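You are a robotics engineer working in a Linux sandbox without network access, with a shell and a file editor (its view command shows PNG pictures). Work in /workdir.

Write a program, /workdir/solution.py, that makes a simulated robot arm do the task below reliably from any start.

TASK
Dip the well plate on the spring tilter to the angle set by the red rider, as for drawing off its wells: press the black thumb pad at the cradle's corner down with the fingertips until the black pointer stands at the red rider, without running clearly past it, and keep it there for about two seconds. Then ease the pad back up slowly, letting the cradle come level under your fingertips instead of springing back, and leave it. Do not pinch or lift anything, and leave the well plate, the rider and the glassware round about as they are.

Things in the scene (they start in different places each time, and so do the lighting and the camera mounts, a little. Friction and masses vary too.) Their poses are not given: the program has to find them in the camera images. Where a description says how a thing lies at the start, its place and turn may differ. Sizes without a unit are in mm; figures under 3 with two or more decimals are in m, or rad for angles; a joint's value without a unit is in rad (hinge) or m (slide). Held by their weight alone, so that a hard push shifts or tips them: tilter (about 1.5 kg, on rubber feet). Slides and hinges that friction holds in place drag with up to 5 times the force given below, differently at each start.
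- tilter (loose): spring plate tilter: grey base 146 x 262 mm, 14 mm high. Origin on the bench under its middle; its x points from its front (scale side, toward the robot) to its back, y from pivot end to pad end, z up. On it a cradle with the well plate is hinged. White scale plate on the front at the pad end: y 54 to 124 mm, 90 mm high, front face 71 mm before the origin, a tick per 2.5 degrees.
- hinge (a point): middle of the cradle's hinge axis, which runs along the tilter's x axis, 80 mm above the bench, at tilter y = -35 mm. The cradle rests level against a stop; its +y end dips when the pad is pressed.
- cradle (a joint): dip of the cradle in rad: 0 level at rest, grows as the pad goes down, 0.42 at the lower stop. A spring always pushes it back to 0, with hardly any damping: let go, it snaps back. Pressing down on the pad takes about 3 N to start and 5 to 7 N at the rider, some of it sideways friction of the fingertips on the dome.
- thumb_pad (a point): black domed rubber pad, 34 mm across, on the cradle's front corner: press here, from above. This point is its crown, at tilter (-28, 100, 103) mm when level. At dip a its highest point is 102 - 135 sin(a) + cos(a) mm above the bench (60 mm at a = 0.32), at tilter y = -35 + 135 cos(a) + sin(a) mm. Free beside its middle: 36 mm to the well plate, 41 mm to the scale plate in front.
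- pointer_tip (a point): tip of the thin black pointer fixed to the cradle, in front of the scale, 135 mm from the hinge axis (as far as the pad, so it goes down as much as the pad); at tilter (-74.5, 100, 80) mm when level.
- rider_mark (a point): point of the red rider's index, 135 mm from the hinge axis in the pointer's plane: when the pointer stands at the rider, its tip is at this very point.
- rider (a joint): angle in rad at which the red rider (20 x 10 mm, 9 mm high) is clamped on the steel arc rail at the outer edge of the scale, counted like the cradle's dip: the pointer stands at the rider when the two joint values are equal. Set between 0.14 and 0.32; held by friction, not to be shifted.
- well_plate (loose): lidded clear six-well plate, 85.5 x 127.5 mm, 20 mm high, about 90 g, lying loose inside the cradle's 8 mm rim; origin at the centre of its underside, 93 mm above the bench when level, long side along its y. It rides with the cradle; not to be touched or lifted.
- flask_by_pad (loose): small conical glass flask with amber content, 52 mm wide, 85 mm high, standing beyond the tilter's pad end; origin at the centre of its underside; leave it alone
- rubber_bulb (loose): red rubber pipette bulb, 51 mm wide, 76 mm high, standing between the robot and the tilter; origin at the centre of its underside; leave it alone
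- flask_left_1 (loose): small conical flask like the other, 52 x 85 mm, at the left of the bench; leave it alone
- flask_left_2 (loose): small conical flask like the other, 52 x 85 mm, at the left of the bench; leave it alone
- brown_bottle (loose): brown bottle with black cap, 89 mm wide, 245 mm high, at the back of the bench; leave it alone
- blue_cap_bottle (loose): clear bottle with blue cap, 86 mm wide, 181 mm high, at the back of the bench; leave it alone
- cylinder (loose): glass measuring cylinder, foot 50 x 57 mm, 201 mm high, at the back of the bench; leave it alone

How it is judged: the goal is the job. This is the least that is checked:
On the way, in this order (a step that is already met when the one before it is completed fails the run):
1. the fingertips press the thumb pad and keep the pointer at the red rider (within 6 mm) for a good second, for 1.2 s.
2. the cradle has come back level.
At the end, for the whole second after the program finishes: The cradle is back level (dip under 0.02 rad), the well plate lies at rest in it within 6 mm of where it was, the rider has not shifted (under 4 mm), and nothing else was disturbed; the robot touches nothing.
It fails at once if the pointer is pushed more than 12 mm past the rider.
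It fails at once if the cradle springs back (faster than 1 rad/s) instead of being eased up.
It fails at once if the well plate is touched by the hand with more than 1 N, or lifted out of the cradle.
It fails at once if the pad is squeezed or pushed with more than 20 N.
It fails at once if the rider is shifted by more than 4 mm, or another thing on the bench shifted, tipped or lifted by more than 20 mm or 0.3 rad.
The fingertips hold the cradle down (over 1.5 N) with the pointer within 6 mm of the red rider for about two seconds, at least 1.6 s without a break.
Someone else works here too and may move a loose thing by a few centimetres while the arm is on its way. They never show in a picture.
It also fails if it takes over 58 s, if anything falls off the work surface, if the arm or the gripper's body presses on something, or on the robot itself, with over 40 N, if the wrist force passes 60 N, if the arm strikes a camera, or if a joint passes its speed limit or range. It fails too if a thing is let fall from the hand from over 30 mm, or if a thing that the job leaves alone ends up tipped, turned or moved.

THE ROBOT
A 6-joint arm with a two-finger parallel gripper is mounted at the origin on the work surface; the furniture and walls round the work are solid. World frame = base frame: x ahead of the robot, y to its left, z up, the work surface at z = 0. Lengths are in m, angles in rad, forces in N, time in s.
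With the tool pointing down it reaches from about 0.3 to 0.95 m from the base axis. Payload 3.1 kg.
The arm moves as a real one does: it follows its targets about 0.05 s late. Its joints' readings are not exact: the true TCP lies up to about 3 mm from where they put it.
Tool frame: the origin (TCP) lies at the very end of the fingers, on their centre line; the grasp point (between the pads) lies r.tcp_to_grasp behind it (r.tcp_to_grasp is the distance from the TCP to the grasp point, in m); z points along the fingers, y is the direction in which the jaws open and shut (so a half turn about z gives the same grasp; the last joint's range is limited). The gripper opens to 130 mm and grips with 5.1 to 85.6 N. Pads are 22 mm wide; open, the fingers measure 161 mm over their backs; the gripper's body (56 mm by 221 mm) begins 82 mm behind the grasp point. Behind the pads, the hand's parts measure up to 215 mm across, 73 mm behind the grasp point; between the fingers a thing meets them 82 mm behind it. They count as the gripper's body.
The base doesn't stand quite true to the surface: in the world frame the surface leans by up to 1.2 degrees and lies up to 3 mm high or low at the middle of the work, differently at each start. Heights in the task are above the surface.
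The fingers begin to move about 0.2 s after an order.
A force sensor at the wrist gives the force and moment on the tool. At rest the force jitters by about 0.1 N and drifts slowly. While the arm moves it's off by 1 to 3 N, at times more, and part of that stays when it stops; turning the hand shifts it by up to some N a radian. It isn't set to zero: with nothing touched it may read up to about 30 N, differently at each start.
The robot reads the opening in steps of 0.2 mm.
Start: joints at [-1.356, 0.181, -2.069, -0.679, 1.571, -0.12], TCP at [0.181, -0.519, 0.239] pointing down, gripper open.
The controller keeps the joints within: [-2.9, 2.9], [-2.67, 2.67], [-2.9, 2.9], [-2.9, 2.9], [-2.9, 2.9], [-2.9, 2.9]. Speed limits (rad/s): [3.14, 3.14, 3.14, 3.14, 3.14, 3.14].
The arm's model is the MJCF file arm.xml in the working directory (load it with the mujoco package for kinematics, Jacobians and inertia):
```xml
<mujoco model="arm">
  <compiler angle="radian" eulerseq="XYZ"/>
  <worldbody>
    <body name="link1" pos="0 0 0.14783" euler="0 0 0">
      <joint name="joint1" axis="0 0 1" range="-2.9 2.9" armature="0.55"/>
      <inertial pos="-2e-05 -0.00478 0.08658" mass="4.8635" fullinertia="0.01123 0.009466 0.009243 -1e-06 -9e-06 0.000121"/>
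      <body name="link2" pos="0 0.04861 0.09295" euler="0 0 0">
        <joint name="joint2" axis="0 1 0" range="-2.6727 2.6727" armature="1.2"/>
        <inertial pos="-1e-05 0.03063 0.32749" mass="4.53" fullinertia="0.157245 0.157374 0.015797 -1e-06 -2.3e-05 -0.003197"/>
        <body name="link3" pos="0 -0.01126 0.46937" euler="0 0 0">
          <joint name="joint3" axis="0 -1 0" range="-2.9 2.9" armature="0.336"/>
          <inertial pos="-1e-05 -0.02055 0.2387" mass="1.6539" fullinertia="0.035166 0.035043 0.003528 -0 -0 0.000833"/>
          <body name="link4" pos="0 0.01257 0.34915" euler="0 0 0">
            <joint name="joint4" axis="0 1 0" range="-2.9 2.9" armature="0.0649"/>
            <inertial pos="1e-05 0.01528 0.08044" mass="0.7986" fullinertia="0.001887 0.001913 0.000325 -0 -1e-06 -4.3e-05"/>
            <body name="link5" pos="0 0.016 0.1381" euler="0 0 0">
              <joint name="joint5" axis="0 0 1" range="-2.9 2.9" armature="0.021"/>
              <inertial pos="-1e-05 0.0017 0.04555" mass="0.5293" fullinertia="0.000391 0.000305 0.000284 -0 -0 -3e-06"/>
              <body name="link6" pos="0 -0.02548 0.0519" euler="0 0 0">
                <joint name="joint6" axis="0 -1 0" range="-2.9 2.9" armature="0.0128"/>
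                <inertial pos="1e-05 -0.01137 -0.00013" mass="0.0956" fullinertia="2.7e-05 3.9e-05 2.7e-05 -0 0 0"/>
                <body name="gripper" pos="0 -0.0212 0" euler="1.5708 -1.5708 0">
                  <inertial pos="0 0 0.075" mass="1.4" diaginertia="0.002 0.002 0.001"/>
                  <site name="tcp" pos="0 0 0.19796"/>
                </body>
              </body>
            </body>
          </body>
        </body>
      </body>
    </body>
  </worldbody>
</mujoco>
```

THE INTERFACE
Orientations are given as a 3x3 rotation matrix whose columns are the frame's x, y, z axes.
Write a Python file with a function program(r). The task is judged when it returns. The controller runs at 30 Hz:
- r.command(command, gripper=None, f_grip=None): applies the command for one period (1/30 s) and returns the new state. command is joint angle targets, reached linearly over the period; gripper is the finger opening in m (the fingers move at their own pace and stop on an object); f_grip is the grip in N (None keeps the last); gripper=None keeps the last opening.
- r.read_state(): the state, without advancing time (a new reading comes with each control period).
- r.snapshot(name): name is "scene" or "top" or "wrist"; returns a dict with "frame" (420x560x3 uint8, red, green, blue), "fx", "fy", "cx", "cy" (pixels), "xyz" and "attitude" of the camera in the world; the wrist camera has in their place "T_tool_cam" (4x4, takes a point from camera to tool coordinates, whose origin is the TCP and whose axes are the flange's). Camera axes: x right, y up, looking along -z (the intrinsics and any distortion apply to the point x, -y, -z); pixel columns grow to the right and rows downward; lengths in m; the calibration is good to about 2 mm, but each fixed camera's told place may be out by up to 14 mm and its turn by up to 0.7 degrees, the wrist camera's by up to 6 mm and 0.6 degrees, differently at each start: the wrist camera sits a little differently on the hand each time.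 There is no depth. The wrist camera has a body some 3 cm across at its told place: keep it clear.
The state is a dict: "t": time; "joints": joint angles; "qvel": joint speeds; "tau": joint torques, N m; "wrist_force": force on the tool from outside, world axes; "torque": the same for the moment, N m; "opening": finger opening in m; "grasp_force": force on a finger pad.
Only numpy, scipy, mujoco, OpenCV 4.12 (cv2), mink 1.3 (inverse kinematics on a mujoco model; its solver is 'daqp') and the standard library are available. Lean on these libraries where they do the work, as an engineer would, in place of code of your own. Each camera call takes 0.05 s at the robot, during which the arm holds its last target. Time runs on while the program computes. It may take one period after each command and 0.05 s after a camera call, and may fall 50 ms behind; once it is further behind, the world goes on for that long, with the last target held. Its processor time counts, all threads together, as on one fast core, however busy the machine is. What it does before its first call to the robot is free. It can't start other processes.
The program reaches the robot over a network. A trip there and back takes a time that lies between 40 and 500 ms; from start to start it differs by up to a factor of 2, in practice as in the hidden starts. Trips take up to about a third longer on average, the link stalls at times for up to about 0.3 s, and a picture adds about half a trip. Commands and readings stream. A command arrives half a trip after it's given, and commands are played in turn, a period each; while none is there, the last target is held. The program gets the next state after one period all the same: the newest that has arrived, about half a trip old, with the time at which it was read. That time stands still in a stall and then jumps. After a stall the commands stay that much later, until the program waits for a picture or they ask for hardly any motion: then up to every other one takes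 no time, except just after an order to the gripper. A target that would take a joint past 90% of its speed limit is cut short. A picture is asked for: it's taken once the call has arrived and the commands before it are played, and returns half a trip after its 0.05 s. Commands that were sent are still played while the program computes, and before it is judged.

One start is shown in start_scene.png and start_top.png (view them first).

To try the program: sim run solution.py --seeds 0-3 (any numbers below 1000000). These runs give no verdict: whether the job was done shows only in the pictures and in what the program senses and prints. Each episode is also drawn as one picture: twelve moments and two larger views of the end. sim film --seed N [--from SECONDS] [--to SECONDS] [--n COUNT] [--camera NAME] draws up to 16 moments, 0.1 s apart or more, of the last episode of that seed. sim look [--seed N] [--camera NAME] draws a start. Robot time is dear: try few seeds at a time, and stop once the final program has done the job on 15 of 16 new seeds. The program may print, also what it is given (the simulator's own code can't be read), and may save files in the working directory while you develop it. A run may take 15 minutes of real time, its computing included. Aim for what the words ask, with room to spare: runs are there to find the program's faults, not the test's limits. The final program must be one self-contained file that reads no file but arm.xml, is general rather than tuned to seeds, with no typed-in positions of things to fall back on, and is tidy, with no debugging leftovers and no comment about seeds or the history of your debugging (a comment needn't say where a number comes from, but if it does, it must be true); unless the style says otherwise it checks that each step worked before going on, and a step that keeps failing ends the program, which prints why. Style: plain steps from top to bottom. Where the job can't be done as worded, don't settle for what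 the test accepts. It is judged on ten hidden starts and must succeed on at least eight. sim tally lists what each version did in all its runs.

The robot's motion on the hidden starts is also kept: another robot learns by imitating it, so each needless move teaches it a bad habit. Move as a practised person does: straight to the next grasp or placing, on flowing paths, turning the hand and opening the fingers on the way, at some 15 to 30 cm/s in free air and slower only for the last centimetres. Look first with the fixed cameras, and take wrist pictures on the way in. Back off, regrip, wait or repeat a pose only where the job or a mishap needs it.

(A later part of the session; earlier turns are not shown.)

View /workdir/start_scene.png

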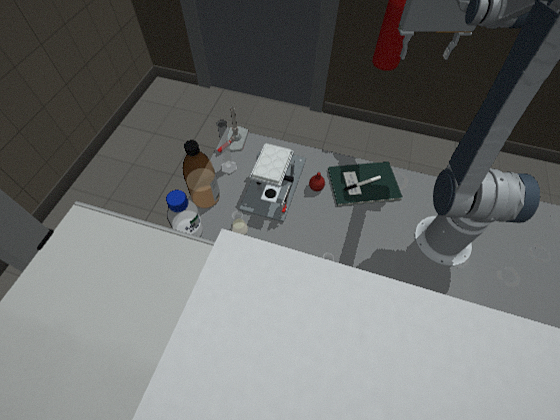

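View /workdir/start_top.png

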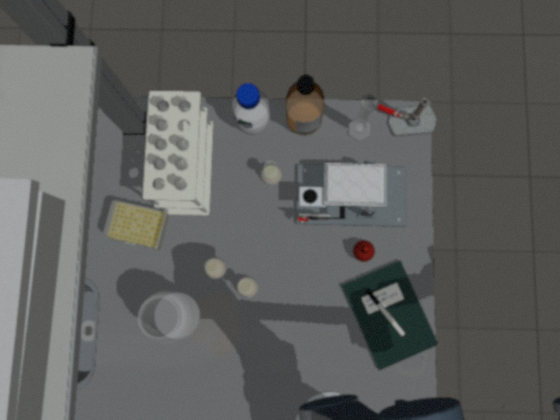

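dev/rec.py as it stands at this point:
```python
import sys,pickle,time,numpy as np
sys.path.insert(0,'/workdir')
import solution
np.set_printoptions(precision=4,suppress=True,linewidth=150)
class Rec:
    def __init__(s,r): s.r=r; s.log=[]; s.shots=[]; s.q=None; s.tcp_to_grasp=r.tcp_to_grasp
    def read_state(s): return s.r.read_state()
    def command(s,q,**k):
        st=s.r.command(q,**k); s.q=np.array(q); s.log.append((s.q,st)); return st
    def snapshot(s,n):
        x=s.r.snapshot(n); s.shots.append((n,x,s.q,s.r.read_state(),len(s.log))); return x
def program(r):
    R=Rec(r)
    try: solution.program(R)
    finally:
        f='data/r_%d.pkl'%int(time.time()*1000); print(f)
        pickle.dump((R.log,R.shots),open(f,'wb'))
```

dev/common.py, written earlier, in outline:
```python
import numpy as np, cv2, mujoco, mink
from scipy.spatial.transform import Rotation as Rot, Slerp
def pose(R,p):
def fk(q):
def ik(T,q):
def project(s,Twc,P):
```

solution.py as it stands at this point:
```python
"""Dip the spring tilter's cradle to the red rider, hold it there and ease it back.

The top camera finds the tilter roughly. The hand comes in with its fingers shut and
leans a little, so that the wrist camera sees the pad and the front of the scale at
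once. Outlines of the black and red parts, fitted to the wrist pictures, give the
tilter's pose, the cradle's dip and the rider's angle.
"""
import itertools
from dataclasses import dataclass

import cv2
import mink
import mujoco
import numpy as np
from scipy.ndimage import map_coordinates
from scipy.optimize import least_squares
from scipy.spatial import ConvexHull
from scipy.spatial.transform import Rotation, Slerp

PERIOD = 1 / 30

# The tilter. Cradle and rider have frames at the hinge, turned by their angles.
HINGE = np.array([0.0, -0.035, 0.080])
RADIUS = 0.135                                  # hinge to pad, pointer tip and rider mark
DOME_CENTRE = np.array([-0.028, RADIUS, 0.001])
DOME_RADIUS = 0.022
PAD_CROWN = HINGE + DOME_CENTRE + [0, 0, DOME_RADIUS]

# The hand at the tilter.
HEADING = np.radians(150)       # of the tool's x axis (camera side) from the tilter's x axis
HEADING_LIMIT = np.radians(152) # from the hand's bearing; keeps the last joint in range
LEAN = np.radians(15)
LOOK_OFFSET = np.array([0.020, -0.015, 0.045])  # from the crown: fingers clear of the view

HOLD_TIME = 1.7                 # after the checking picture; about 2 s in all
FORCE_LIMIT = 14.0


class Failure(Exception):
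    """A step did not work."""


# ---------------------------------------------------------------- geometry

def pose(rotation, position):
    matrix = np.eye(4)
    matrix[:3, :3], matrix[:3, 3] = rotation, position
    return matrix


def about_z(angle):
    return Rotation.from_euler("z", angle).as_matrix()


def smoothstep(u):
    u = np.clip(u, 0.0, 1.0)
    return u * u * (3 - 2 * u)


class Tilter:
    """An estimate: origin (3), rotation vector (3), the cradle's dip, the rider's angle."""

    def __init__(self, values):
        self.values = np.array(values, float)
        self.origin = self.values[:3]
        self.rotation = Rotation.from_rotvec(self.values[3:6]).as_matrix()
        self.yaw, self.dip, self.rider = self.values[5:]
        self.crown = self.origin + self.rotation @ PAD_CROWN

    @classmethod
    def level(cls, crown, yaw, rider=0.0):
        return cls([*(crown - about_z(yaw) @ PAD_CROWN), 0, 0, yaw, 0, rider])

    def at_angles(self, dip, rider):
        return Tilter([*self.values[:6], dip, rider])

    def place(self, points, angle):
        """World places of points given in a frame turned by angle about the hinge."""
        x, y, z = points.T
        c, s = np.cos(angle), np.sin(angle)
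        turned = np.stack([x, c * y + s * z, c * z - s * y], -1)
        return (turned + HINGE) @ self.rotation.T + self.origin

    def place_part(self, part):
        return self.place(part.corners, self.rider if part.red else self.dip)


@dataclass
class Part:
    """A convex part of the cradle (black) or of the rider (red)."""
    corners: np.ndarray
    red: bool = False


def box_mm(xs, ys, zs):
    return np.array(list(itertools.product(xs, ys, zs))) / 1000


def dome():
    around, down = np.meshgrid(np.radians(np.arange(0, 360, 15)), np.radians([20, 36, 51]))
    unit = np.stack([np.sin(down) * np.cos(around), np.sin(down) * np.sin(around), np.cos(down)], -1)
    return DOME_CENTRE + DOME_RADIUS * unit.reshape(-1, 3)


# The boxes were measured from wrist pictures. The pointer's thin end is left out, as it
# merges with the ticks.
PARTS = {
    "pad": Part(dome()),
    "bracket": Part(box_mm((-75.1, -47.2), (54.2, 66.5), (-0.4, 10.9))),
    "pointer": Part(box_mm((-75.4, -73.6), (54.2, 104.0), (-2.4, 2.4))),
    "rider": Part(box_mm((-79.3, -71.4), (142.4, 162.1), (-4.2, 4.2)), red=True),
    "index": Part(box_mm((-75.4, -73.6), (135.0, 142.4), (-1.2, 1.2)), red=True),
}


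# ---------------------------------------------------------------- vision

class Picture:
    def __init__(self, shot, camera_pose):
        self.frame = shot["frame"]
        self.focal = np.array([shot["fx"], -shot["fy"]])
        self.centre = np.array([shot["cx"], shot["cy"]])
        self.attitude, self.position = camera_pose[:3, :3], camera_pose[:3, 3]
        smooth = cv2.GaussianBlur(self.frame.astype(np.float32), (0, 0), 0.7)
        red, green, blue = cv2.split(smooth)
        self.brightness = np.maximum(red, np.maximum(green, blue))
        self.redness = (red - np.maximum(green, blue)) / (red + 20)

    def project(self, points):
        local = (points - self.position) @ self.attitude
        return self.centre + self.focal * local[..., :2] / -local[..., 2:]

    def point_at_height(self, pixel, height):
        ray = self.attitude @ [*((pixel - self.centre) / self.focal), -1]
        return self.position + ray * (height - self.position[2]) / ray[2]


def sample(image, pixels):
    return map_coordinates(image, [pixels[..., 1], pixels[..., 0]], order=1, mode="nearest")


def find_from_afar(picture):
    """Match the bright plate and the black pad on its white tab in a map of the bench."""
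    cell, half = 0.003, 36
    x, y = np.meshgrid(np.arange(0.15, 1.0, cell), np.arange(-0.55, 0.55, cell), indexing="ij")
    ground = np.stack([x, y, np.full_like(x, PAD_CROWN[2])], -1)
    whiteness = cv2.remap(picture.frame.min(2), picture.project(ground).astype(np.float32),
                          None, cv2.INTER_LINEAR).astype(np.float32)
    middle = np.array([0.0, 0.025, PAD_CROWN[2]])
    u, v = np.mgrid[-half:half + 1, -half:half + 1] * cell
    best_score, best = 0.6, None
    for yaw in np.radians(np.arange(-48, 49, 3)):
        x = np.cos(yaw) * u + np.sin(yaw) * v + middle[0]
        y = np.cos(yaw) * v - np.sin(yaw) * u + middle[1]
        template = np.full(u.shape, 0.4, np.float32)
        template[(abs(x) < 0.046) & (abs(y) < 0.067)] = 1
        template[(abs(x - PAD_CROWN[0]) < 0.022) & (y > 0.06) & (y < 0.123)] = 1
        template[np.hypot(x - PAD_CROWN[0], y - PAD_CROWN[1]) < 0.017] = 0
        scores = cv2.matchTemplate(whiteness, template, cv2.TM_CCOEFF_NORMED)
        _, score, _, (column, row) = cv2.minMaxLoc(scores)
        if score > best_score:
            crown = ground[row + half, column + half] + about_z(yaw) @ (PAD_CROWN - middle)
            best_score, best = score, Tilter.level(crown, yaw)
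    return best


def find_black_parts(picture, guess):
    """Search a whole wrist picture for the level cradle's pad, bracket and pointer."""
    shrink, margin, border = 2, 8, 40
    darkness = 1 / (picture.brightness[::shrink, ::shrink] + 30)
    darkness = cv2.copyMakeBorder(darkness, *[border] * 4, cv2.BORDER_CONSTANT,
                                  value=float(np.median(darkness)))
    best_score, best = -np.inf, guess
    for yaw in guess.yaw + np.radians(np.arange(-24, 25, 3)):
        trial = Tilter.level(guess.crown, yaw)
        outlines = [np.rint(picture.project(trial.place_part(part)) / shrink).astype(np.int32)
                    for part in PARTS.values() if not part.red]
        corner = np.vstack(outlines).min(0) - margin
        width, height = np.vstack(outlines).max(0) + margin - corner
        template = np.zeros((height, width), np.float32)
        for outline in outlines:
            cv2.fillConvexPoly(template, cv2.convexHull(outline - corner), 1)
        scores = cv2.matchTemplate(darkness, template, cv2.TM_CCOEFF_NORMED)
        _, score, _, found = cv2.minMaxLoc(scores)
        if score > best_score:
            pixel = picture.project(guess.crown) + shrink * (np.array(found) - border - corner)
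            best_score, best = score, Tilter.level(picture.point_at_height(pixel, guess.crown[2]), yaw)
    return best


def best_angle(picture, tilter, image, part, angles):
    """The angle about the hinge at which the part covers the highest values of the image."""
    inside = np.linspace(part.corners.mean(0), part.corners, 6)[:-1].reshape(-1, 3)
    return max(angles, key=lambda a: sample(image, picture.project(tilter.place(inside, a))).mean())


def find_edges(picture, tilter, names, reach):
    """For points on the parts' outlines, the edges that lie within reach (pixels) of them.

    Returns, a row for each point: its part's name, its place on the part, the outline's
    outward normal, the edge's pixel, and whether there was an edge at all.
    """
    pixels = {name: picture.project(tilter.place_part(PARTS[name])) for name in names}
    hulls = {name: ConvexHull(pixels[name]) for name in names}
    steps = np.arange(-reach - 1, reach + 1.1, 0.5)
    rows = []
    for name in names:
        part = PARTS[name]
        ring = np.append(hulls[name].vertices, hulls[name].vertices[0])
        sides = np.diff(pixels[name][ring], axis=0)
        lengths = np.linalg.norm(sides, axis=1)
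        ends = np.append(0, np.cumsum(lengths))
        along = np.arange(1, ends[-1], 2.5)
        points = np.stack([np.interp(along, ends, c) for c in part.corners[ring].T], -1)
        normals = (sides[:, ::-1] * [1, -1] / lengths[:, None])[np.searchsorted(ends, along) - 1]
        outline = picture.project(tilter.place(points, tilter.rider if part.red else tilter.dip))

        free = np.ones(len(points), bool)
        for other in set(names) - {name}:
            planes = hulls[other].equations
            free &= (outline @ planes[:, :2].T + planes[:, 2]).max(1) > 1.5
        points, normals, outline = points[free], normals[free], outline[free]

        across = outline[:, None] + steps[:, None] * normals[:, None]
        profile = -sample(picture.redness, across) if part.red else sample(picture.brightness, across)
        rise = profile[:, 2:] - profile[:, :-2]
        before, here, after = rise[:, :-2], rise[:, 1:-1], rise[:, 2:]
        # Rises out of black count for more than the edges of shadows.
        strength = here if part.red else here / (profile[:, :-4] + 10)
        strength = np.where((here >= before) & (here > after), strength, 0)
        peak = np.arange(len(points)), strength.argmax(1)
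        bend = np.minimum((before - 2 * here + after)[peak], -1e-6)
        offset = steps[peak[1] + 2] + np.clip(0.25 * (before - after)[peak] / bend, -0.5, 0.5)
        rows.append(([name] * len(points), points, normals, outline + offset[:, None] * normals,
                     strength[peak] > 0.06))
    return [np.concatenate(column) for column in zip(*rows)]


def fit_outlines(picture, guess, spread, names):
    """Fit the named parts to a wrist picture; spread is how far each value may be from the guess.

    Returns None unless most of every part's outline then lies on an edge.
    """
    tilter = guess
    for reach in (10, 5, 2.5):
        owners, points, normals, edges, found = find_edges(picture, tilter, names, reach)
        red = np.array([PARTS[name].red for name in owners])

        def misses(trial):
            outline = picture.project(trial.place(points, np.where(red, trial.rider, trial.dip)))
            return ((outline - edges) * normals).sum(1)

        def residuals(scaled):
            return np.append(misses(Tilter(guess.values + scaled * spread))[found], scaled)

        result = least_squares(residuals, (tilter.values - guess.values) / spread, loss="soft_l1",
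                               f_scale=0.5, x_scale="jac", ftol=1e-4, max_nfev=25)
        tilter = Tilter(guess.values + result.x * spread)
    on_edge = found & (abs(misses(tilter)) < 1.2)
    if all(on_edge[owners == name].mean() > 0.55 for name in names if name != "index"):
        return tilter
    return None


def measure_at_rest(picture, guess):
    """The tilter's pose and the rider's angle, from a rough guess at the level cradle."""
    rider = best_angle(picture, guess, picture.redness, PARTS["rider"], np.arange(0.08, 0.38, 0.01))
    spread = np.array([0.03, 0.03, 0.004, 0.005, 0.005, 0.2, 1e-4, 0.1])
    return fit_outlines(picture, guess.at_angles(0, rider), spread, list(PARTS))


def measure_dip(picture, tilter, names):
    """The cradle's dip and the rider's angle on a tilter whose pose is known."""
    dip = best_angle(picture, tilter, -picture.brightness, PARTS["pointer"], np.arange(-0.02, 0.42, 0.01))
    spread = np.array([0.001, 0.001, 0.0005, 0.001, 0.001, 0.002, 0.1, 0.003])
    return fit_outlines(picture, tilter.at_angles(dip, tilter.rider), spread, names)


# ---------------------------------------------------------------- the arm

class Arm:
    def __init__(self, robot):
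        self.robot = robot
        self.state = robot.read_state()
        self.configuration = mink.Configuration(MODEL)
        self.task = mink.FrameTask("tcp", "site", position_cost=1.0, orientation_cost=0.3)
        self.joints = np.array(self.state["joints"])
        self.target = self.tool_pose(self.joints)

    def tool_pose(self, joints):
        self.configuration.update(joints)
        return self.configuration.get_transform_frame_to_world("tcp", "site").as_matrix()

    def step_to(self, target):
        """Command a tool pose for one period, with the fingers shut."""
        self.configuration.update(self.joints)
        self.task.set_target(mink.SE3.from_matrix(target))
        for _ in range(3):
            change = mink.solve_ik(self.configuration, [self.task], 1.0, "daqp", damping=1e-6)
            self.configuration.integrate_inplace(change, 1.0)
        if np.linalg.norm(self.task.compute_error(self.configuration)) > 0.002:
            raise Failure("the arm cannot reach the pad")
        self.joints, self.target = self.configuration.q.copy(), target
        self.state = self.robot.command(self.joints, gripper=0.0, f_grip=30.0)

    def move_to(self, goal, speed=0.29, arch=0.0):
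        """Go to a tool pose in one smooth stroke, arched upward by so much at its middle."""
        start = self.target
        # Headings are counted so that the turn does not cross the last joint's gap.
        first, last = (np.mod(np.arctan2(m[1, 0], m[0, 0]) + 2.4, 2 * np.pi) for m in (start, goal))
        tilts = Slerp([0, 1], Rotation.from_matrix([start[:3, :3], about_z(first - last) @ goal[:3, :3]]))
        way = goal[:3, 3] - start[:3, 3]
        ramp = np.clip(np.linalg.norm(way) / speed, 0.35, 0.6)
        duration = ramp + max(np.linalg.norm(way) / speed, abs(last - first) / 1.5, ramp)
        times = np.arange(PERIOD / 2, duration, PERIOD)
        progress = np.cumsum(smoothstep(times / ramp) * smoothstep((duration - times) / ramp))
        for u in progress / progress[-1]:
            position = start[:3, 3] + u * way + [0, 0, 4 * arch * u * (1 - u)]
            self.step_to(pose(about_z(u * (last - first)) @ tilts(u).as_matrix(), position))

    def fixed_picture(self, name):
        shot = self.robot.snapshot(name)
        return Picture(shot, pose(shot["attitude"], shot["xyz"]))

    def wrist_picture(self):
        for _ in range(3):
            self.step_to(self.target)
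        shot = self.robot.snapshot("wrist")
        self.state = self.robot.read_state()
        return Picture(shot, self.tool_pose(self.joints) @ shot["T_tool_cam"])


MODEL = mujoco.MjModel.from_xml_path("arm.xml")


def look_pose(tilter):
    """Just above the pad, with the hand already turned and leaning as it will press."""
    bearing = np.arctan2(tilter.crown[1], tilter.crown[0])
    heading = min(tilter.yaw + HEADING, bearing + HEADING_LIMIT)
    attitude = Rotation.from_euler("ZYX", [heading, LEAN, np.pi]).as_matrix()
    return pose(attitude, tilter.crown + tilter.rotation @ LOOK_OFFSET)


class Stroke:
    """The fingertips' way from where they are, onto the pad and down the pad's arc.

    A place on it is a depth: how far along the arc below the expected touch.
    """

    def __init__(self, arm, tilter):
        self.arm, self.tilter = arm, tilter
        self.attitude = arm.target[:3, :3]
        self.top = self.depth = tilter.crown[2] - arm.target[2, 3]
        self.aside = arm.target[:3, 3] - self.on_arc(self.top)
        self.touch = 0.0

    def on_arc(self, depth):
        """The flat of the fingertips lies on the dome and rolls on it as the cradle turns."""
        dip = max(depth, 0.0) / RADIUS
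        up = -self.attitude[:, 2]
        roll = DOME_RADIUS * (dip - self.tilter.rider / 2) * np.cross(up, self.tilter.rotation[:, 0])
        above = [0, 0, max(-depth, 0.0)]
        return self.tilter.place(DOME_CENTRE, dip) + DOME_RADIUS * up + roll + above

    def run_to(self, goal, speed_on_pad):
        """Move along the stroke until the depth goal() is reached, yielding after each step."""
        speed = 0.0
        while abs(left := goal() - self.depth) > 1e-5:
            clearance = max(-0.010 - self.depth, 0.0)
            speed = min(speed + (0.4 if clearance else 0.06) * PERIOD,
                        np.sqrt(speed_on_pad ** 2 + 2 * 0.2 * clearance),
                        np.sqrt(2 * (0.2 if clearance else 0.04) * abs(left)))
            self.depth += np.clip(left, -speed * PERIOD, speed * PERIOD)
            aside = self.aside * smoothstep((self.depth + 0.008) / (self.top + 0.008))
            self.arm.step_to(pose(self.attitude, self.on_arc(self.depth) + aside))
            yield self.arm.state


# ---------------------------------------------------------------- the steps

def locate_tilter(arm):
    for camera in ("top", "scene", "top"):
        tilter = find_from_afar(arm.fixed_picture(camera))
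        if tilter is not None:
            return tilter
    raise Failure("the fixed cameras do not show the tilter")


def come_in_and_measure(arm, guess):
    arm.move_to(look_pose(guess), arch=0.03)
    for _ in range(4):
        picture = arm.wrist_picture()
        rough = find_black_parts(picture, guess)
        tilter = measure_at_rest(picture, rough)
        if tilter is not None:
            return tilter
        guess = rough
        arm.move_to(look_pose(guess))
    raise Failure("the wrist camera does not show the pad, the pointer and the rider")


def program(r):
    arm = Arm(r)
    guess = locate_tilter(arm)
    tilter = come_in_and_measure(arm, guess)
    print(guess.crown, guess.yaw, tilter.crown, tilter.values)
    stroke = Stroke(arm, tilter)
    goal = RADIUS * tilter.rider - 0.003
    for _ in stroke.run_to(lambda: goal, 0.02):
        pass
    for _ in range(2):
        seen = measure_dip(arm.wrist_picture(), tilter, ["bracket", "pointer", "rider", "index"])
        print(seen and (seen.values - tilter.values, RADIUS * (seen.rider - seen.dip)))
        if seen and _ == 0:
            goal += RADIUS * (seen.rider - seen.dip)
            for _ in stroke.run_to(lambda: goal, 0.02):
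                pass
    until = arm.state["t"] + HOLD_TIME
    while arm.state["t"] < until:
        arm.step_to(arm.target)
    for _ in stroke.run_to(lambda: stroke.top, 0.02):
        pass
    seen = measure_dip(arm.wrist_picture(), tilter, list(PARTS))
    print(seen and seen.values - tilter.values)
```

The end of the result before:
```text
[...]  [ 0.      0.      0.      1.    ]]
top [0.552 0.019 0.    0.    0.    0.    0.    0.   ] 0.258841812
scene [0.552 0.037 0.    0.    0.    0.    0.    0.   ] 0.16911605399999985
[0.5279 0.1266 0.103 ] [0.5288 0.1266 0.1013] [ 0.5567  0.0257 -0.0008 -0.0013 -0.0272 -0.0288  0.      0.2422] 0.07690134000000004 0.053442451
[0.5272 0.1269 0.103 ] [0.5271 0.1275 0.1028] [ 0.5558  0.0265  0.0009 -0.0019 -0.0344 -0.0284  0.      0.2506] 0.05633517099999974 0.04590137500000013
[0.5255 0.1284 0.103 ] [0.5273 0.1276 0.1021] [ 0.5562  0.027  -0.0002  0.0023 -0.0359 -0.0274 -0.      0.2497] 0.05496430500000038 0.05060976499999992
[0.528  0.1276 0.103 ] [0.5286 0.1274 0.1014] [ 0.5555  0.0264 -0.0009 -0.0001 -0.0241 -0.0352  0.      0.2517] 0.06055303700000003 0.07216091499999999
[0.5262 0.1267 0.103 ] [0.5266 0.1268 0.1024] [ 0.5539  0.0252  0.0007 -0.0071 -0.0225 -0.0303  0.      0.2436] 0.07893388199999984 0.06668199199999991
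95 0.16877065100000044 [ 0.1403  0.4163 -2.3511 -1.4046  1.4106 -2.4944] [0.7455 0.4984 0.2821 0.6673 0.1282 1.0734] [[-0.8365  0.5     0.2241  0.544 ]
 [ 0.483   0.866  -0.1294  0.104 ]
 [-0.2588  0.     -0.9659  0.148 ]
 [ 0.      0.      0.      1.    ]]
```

```bash
cd /workdir; sim run dev/rec.py --seeds 0-1
cat > dev/plot.py <<'E'
import sys;sys.path.insert(0,'.');sys.path.insert(0,'dev')
import pickle,glob,cv2,numpy as np
from common import fk
n=int(sys.argv[1]); rows=[]
for f in sorted(glob.glob('data/r_*'))[-n:]:
    log,shots=pickle.load(open(f,'rb'))
    t=np.array([s['t'] for q,s in log]);F=np.array([s['wrist_force'] for q,s in log]);z=np.array([fk(s['joints'])[2,3] for q,s in log])
    i0=[s[4] for s in shots if s[0]=='wrist'][0]
    im=np.full((300,1600,3),255,np.uint8); F=F-F[i0+2]
    X=((t-t[i0]+1)*110).astype(int)
    for k in range(-2,10): cv2.line(im,(0,230-25*k),(1600,230-25*k),(220,220,220) if k else (0,0,0))
    for k in range(15): cv2.line(im,(110*k,0),(110*k,300),(220,220,220))
    for k,c in enumerate([(0,0,255),(0,160,0),(255,0,0)]): cv2.polylines(im,[np.c_[X,230-25*F[:,k]].astype(np.int32)],False,c)
    cv2.polylines(im,[np.c_[X,230-2500*(z-.06)].astype(np.int32)],False,(0,0,0))
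    rows.append(im)
cv2.imwrite('pics/f.png',np.vstack(rows))
rows=[]
for f in sorted(glob.glob('data/r_*'))[-n:]:
    log,shots=pickle.load(open(f,'rb'))
    w=[s[1]['frame'] for s in shots if s[0]=='wrist']; w=(w+[w[0]*0]*4)[:4]
    rows.append(np.hstack([(255*(x[:380,30:500]/255.)**.7).astype(np.uint8) for x in w]))
cv2.imwrite('pics/w.png',np.vstack(rows)[...,::-1])
E
python dev/plot.py 2
```

View /workdir/pics/f.png

View /workdir/pics/w.png

```text
seed 0: ran (14.72 s, 0.17 s of it while the program computed)
  peaks (forces smoothed over 0.04 s; joint_speed as a share of its limit): {'wrist_N': 5.43, 'joint_speed': 0.34}
  printed:
    [0.532  0.0675 0.103 ] -0.10471975511965978 [0.5324 0.0634 0.1054] [ 0.5513 -0.0388  0.0025  0.0006 -0.0045 -0.0945 -0.      0.2495]
    (array([ 0.0006,  0.0003,  0.001 , -0.0001,  0.0002,  0.0012,  0.2463, -0.    ]), np.float64(0.00042974891813396467))
    (array([ 0.0006,  0.0003,  0.001 , -0.    ,  0.0001,  0.0005,  0.2495, -0.0002]), np.float64(-2.6928446411267907e-05))
    [-0.0001 -0.0001  0.0002 -0.     -0.0001  0.0003 -0.0011 -0.    ]
    data/r_1799226314065.pkl
seed 1: ran (15.29 s, 0.26 s of it while the program computed)
  peaks (forces smoothed over 0.04 s; joint_speed as a share of its limit): {'wrist_N': 7.27, 'joint_speed': 0.36}
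  printed:
    [0.451 0.101 0.103] 0.3665191429188092 [0.4677 0.0764 0.1048] [ 0.5268 -0.0095  0.0022 -0.0037 -0.0022  0.3285  0.      0.2569]
    (array([-0.0012,  0.0012, -0.0001,  0.0001,  0.0001, -0.0003,  0.2542, -0.0013]), np.float64(0.00018026052500253132))
    (array([-0.0012,  0.0013, -0.0001,  0.0001,  0.0001, -0.0002,  0.2561, -0.0011]), np.float64(-5.0692801657260534e-05))
    [-0.0014  0.0011 -0.0007 -0.0002  0.      0.0015  0.0009  0.002 ]
    data/r_1799226314735.pkl
seed 0 drawn, picture: /workdir/pics/film_6_0.png
seed 1 drawn, picture: /workdir/pics/film_6_1.png
2 run
```

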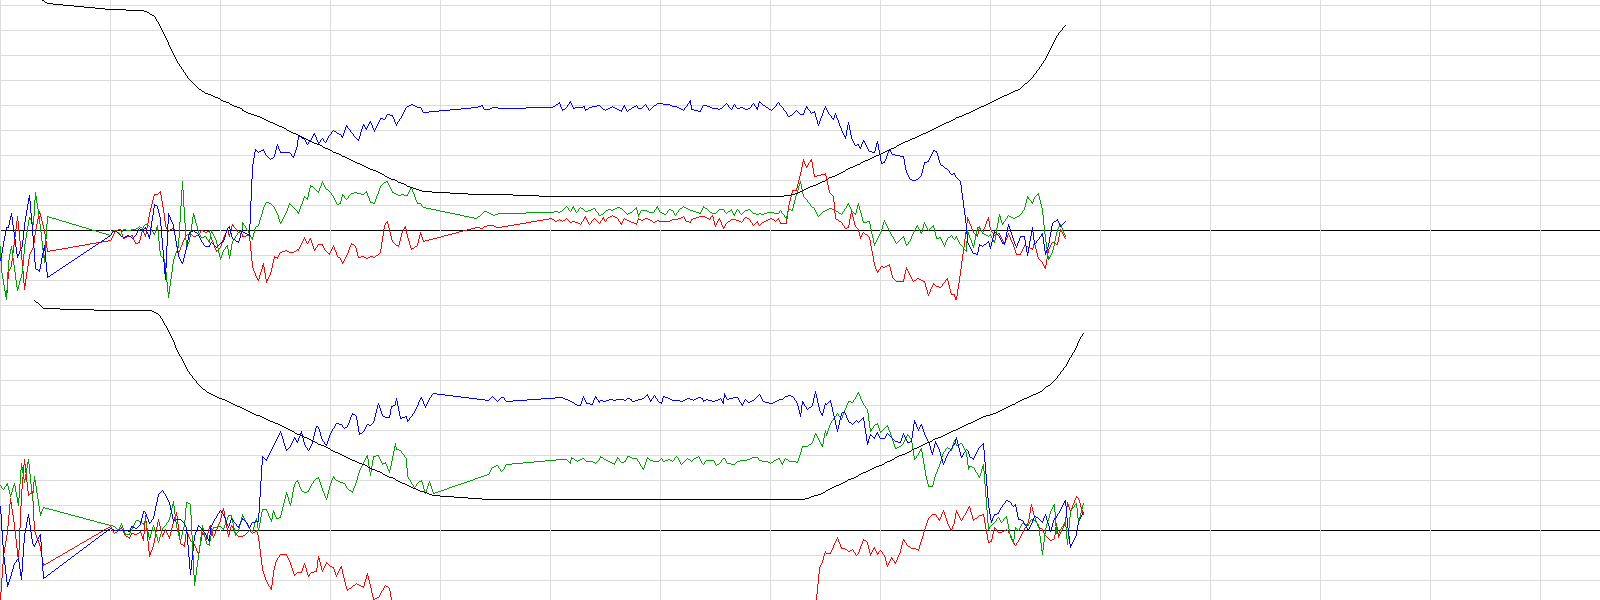

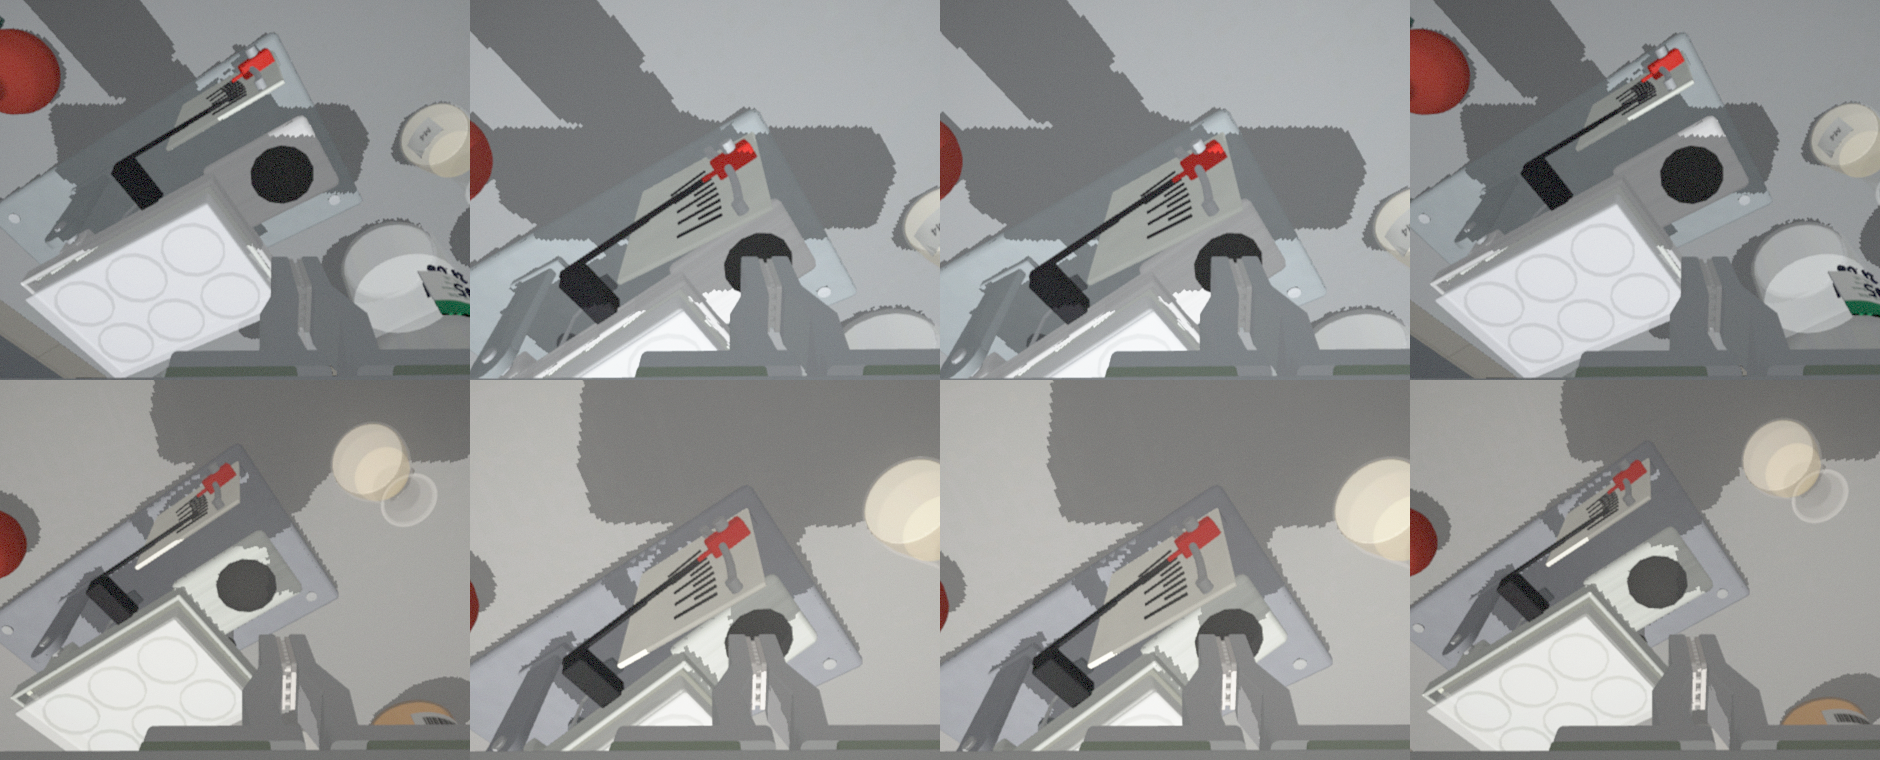

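```bash
cd /workdir; sim film --seed 1 --from 0.5 --to 4.5 --n 16 --camera top; cat > dev/t3.py <<'E'
import sys;sys.path.insert(0,'.');sys.path.insert(0,'dev')
import pickle,glob,cv2,numpy as np
from common import fk
np.set_printoptions(precision=2,suppress=True,linewidth=150)
for f in sorted(glob.glob('data/r_*')):
    log,shots=pickle.load(open(f,'rb'))
    for n,x,q,s,i in shots:
        if n=='wrist': print(s['t'],log[i-1][1]['t'],(fk(s['joints'])-fk(q))[:3,3]*1e3,(s['joints']-q)*1e3,s['qvel']*1e3, s['opening'])
E
python dev/t3.py
```

```text
picture: /workdir/pics/part_0_1.png
4.0417 3.6 [-0.11 -0.    0.18] [-0.47 -0.78 -0.12  0.7   1.1  -1.3 ] [ 1.68  4.05  0.44 -3.3   1.58  0.19] 0.000534
7.4833 7.0167 [0.04 0.12 0.08] [ 0.49 -0.    0.04 -0.2  -0.61  0.49] [ 0.03 -0.13  0.01 -0.1   0.31 -0.47] 0.000534
8.1417 7.7083 [0.01 0.12 0.05] [ 0.34 -0.07  0.04  0.02 -0.25  0.09] [-0.39 -0.12 -0.2   0.33  0.65 -0.42] 0.000534
13.2833 12.85 [-0.07  0.07  0.05] [-0.06 -0.32 -0.07  0.37  0.43 -0.03] [13.18 -0.79 -0.73  0.52 -0.23  0.46] 0.000534
4.4083 3.925 [-0.54  0.82 -0.13] [ 1.13 -0.52 -0.65  0.61  1.36 -1.35] [ 0.16  3.93  4.32 -4.39 -4.92 -0.56] 0.000534
7.9417 7.4667 [-0.14  0.18 -0.06] [ 0.64  0.08 -0.15  0.03 -0.45  0.19] [-1.21  0.27 -0.1  -0.1   0.56 -0.1 ] 0.000534
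8.6083 8.1333 [-0.11  0.12 -0.03] [ 0.19 -0.15 -0.12  0.29  0.17  0.04] [-0.75  0.2  -0.46 -0.33 -0.04  0.33] 0.000534
13.8583 13.375 [-0.1  -0.15  0.08] [-0.37 -0.48 -0.2   0.36  0.18 -0.15] [ 0.97 -0.62  0.62  0.38 -2.77  1.09] 0.000534
```

View /workdir/pics/part_0_1.png

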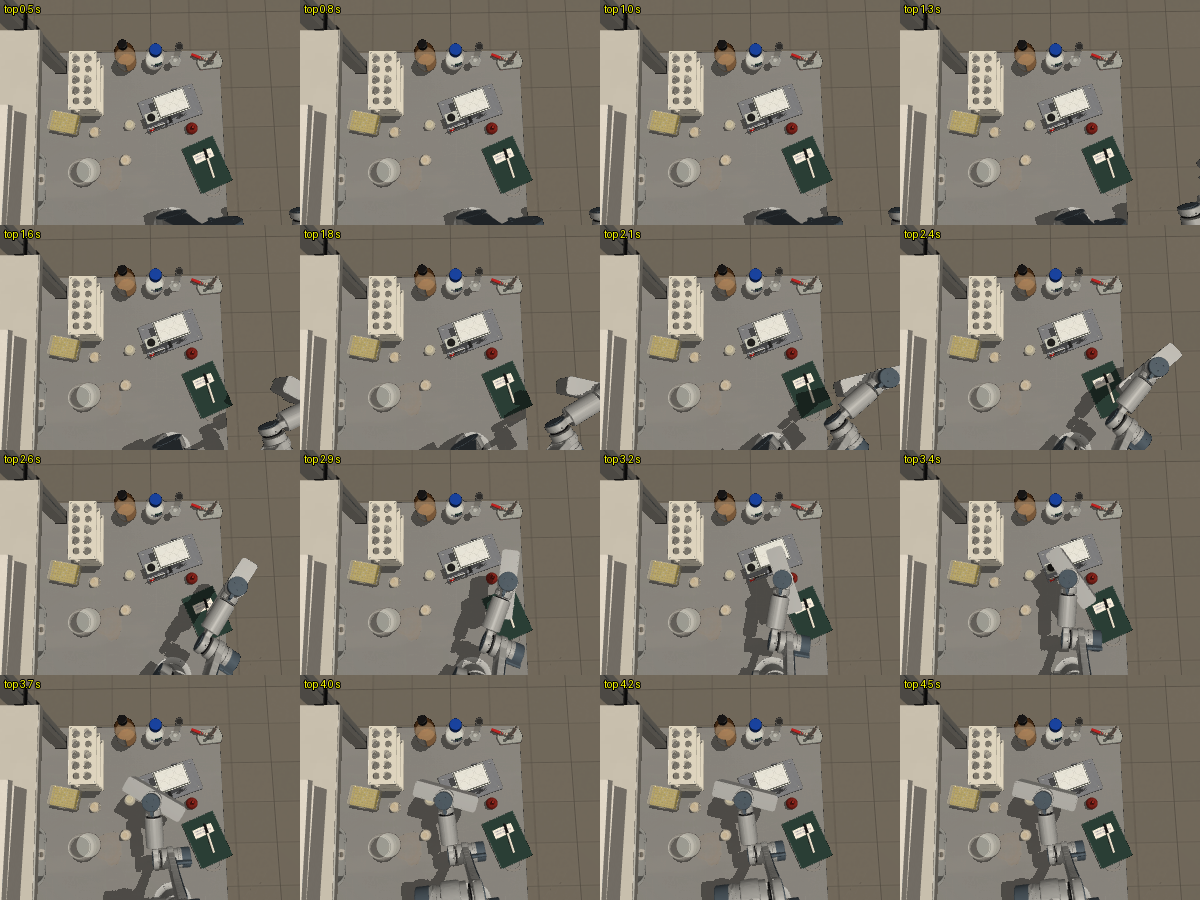

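```bash
cd /workdir; python - <<'E'
s=open('solution.py').read()
s=s[:s.index('MODEL = mujoco.MjModel')]
s=s.replace('''once. Outlines of the black and red parts, fitted to the wrist pictures, give the
tilter's pose, the cradle's dip and the rider's angle.
''','''once. Outlines of the black and red parts, fitted to a wrist picture, give the tilter's
pose and the rider's angle. The press is counted from where the fingertips feel the pad,
and a picture taken while holding shows whether the pointer stands at the rider.
''')
s=s.replace('''PERIOD = 1 / 30
''','''MODEL = mujoco.MjModel.from_xml_path("arm.xml")
PERIOD = 1 / 30
''')
a=s.index('# The hand at the tilter.'); b=s.index('class Failure')
s=s[:a]+'''# The hand at the tilter.
HEADING = np.radians(150)        # of the tool's x axis (camera side) from the tilter's x axis
HEADING_LIMIT = np.radians(152)  # from the pad's bearing; keeps the last joint in range
LEAN = np.radians(15)            # toward the camera side, away from the well plate
SETBACK = 0.002                  # of the fingertips on the dome, away from the scale plate
LOOK_OFFSET = np.array([0.020, -0.015, 0.055])  # from the crown; the fingers hide nothing

# The press.
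PAD_SPEED = 0.02                 # 0.15 rad/s of the cradle, down and up
TOUCH_ZONE = 0.010               # the pad is felt within this of where it was seen
TOUCH_FORCE = 1.6                # least jump in the force that counts as the touch
FORCE_LIMIT = 14.0
TOLERANCE = 0.002                # pointer to rider
HOLD_TIME = 1.6                  # after the checking picture; about 2 s in all


'''+s[b:]
s=s.replace('''    best_score, best = -np.inf, guess
    for yaw in guess.yaw''','''    best_score, best = 0.4, None
    for yaw in guess.yaw''')
s=s.replace('''            best_score, best = score, Tilter.level(picture.point_at_height(pixel, guess.crown[2]), yaw)
''','''            crown = picture.point_at_height(pixel, guess.crown[2])
            if np.linalg.norm(crown - guess.crown) < 0.10:
                best_score, best = score, Tilter.level(crown, yaw)
''')
s=s.replace('def measure_dip(picture, tilter, names):','def measure_dip(picture, tilter):')
s=s.replace('''    return fit_outlines(picture, tilter.at_angles(dip, tilter.rider), spread, names)''','''    names = [name for name in PARTS if name != "pad"]    # the fingers cover the pad
    return fit_outlines(picture, tilter.at_angles(dip, tilter.rider), spread, names)''')
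s=s.replace('''    def wrist_picture(self):
        for _ in range(3):
            self.step_to(self.target)
''','''    def wait(self, duration):
        until = self.state["t"] + duration
        while self.state["t"] < until:
            self.step_to(self.target)

    def wrist_picture(self):
        for _ in range(3):    # the arm follows its targets a little late
            self.step_to(self.target)
''')
s+='''def look_pose(tilter, higher=0.0):
    """Just above the pad, with the hand already turned and leaning as it will press."""
    bearing = np.arctan2(tilter.crown[1], tilter.crown[0])
    heading = min(tilter.yaw + HEADING, bearing + HEADING_LIMIT)
    attitude = Rotation.from_euler("ZYX", [heading, LEAN, np.pi]).as_matrix()
    return pose(attitude, tilter.crown + tilter.rotation @ LOOK_OFFSET + [0, 0, higher])


class Stroke:
    """The fingertips' way from where they are, onto the pad and down the pad's arc.

    A place on it is a depth: how far along it below the expected touch.
    """

    def __init__(self, arm, tilter):
        self.arm, self.tilter = arm, tilter
        self.attitude = arm.target[:3, :3]
        self.start = self.depth = self.depth_of(arm.target)
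        self.aside = arm.target[:3, 3] - self.position(self.start)
        self.speed = 0.0

    def position(self, depth):
        """The flat of the fingertips lies on the dome and rolls on it as the cradle turns."""
        dip = max(depth, 0.0) / RADIUS
        up = -self.attitude[:, 2]
        roll = DOME_RADIUS * (dip - self.tilter.rider / 2) * np.cross(up, self.tilter.rotation[:, 0])
        on_dome = DOME_RADIUS * up + roll - SETBACK * self.attitude[:, 0]
        return self.tilter.place(DOME_CENTRE, dip) + on_dome + [0, 0, max(-depth, 0.0)]

    def depth_of(self, tool_pose):
        """The depth of a tool pose above or near the touch."""
        return self.position(0.0)[2] - tool_pose[2, 3]

    def step_toward(self, goal):
        """One period along the stroke, slow on and near the pad. False once the goal is reached."""
        left = goal - self.depth
        if abs(left) < 1e-5:
            self.speed = 0.0
            return False
        clearance = max(-TOUCH_ZONE - 0.002 - self.depth, 0.0)
        acceleration = 0.3 if clearance else 0.05
        self.speed = min(self.speed + acceleration * PERIOD,
                         np.sqrt(PAD_SPEED ** 2 + 2 * acceleration * clearance),
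                         np.sqrt(2 * acceleration * abs(left)))
        self.depth += np.clip(left, -self.speed * PERIOD, self.speed * PERIOD)
        # The sideways part of the way in is over before the pad, and is not retraced.
        if left > 0:
            self.share_aside = min(self.share_aside, smoothstep(
                (self.depth + TOUCH_ZONE) / (self.start + TOUCH_ZONE)))
        self.arm.step_to(pose(self.attitude, self.position(self.depth) + self.share_aside * self.aside))
        return True

    def run_to(self, goal):
        while self.step_toward(goal):
            pass


def find_touch(depths, forces):
    """The depth of the sharpest jump in the upward force near the expected touch, or None."""
    best_jump, best = TOUCH_FORCE, None
    for i in range(4, len(depths) - 2):
        depth = (depths[i - 1] + depths[i]) / 2
        jump = np.mean(forces[i:i + 3]) - np.mean(forces[i - 4:i])
        if abs(depth) < TOUCH_ZONE and jump > best_jump:
            best_jump, best = jump, depth
    return best


# ---------------------------------------------------------------- the steps

def locate_tilter(arm):
    for camera in ("top", "scene", "top"):
        tilter = find_from_afar(arm.fixed_picture(camera))
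        if tilter is not None:
            return tilter
    raise Failure("the fixed cameras do not show the tilter")


def measure_tilter(arm, guess):
    """Measure from above the pad. If the tilter is out of view, follow it or look from higher up."""
    for _ in range(4):
        picture = arm.wrist_picture()
        rough = find_black_parts(picture, guess)
        if rough is None:
            arm.move_to(look_pose(guess, higher=0.09))
            continue
        tilter = measure_at_rest(picture, rough)
        if tilter is not None and 0.11 < tilter.rider < 0.35:
            return tilter
        guess = rough
        arm.move_to(look_pose(guess))
    raise Failure("the wrist camera does not show the pad, the pointer and the rider")


def press_pad(arm, stroke):
    """Go down in one stroke, as far past the felt touch as the rider asks for."""
    travel = RADIUS * stroke.tilter.rider
    force_at_rest, last_time = arm.state["wrist_force"], arm.state["t"]
    depths, forces, touch = [], [], None
    while stroke.step_toward(travel + (touch or 0.0)):
        if arm.state["t"] == last_time:
            continue
        last_time = arm.state["t"]
        force = arm.state["wrist_force"] - force_at_rest
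        if np.linalg.norm(force) > FORCE_LIMIT:
            raise Failure("the fingertips met something harder than the spring")
        depths.append(stroke.depth_of(arm.tool_pose(arm.state["joints"])))
        forces.append(force[2])
        touch = find_touch(depths, forces)
        if touch is None and depths[-1] > TOUCH_ZONE + 0.003 and np.mean(forces[-4:]) < TOUCH_FORCE:
            raise Failure("the fingertips did not feel the pad")
    print(f"Pad felt at {touch}")


def hold_at_rider(arm, stroke):
    """See that the pointer stands at the rider, trim the press if it does not, and stay."""
    for _ in range(4):
        seen = measure_dip(arm.wrist_picture(), stroke.tilter)
        if seen is None:
            continue
        short = RADIUS * (seen.rider - seen.dip)
        if abs(short) < TOLERANCE:
            arm.wait(HOLD_TIME)
            print(f"Held at {seen.dip:.3f} rad, the rider being at {seen.rider:.3f} rad.")
            return
        if abs(short) > 0.015:
            raise Failure("the pointer has not followed the fingertips")
        stroke.run_to(stroke.depth + short)
    raise Failure("the pointer was not seen at the rider")


def check_level(arm, tilter):
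    for _ in range(3):
        seen = measure_dip(arm.wrist_picture(), tilter)
        if seen is not None and seen.dip < 0.02:
            print(f"The cradle is level again ({seen.dip:.3f} rad).")
            return
    raise Failure("the cradle was not seen level")


def dip_plate(arm):
    tilter = locate_tilter(arm)
    for _ in range(2):
        arm.move_to(look_pose(tilter))
        tilter = measure_tilter(arm, tilter)
        stroke = Stroke(arm, tilter)
        try:
            press_pad(arm, stroke)
            hold_at_rider(arm, stroke)
            break
        except Failure as failure:
            print(f"The press did not work: {failure}.")
        finally:
            stroke.run_to(-LOOK_OFFSET[2])    # ease the pad up and leave it
    else:
        raise Failure("the press failed twice")
    check_level(arm, tilter)


def program(r):
    try:
        dip_plate(Arm(r))
    except Failure as failure:
        print(f"Stopped: {failure}.")
'''
s=s.replace('''        self.speed = 0.0

    def position''','''        self.share_aside = 1.0
        self.speed = 0.0

    def position''')
s=s.replace('''        if left > 0:
            self.share_aside = min(self.share_aside, smoothstep(
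                (self.depth + TOUCH_ZONE) / (self.start + TOUCH_ZONE)))
''','''        self.share_aside = min(self.share_aside,
                               smoothstep((self.depth + TOUCH_ZONE) / (self.start + TOUCH_ZONE)))
''')
s=s.replace('''    def move_to(self, goal, speed=0.29, arch=0.0):
        """Go to a tool pose in one smooth stroke, arched upward by so much at its middle."""
''','''    def move_to(self, goal, speed=0.28):
        """Go to a tool pose in one smooth, slightly arched move, turning the hand on the way."""
''')
s=s.replace('''        ramp = np.clip(np.linalg.norm(way) / speed, 0.35, 0.6)
        duration = ramp + max(np.linalg.norm(way) / speed, abs(last - first) / 1.5, ramp)
''','''        distance = np.linalg.norm(way)
        ramp = np.clip(distance / speed, 0.35, 0.6)
        duration = ramp + max(distance / speed, abs(last - first) / 1.5, ramp)
''').replace("4 * arch * u * (1 - u)","0.15 * distance * u * (1 - u)")
open('solution.py','w').write(s)
E
cat > dev/replay.py <<'E'
import sys;sys.path.insert(0,'.')
import solution as S
from solution import *
import pickle,glob,time
np.set_printoptions(precision=4,suppress=True,linewidth=170)
class R:
    def read_state(s): return {'joints':np.array([-1.356, 0.181, -2.069, -0.679, 1.571, -0.12]),'t':0}
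arm=Arm(R())
mm=cv2.minMaxLoc; sc=[]
def spy(x): o=mm(x); sc.append(o[1]); return o
cv2.minMaxLoc=spy
for f in sorted(glob.glob('data/r_*'))[-int(sys.argv[1]):]:
    log,shots=pickle.load(open(f,'rb'))
    x=shots[0][1]; sc.clear(); g=find_from_afar(Picture(x,pose(x['attitude'],x['xyz']))); s0=max(sc)
    W=[(Picture(x,arm.tool_pose(q)@x['T_tool_cam']),q,i,st) for n,x,q,st,i in shots if n=='wrist']
    sc.clear(); ro=find_black_parts(W[0][0],g); s1=max(sc); t=ro and measure_at_rest(W[0][0],ro)
    print(f[-10:],len(W),'top %.2f wrist %.2f'%(s0,s1),'crown',t and t.crown,'d',t and (t.crown-g.crown)*1e3,'rot',t and t.values[3:], 'q6 %.2f'%min(q[5] for q,_ in log))
    if t is None: continue
    arm.target=arm.tool_pose(W[0][1]); st=Stroke(arm,t)
    seg=log[W[0][2]:W[1][2]]; seg=[s for k,(q,s) in enumerate(seg) if k==0 or s['t']!=seg[k-1][1]['t']]
    d=[st.depth_of(arm.tool_pose(s['joints'])) for s in seg]; F=[s['wrist_force'][2] for s in seg]
    touch=find_touch(d,F)
    for p,q,i,_ in W[1:]:
        m=measure_dip(p,t)
        print('    touch',touch and round(touch*1e3,1), m and ('shift',(m.origin-t.origin)*1e3,'dip %.4f rider %.4f short %.1f'%(m.dip,m.rider,135*(m.rider-m.dip)),'depth-dip %.1f'%(1e3*st.depth_of(arm.tool_pose(q))-1e3*(st.position(0)[2]-st.position(m.dip*RADIUS)[2]))))
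E
python dev/replay.py 2
```

```text
314065.pkl 4 top 0.88 wrist 0.89 crown [0.5324 0.0634 0.1054] d [ 0.4403 -4.12    2.4358] rot [ 0.0006 -0.0045 -0.0945 -0.      0.2495] q6 -2.49
    touch -1.0 ('shift', array([0.5676, 0.3395, 0.9645]), 'dip 0.2463 rider 0.2495 short 0.4', 'depth-dip -2.0')
    touch -1.0 ('shift', array([0.5575, 0.3348, 0.9571]), 'dip 0.2495 rider 0.2493 short -0.0', 'depth-dip -2.0')
    touch -1.0 ('shift', array([-0.0632, -0.1998,  0.0695]), 'dip -0.0011 rider 0.2492 short 33.8', 'depth-dip -42.3')
314735.pkl 4 top 0.84 wrist 0.65 crown [0.4677 0.0764 0.1048] d [ 16.7268 -24.5755   1.7945] rot [-0.0037 -0.0022  0.3285  0.      0.2569] q6 -2.82
    touch -0.4 ('shift', array([-1.2341,  1.1557, -0.1349]), 'dip 0.2542 rider 0.2556 short 0.2', 'depth-dip -2.1')
    touch -0.4 ('shift', array([-1.2415,  1.2699, -0.1004]), 'dip 0.2561 rider 0.2557 short -0.1', 'depth-dip -2.2')
    touch -0.4 ('shift', array([-1.3068,  1.0187, -0.7743]), 'dip 0.0018 rider 0.2584 short 34.6', 'depth-dip -43.3')
```

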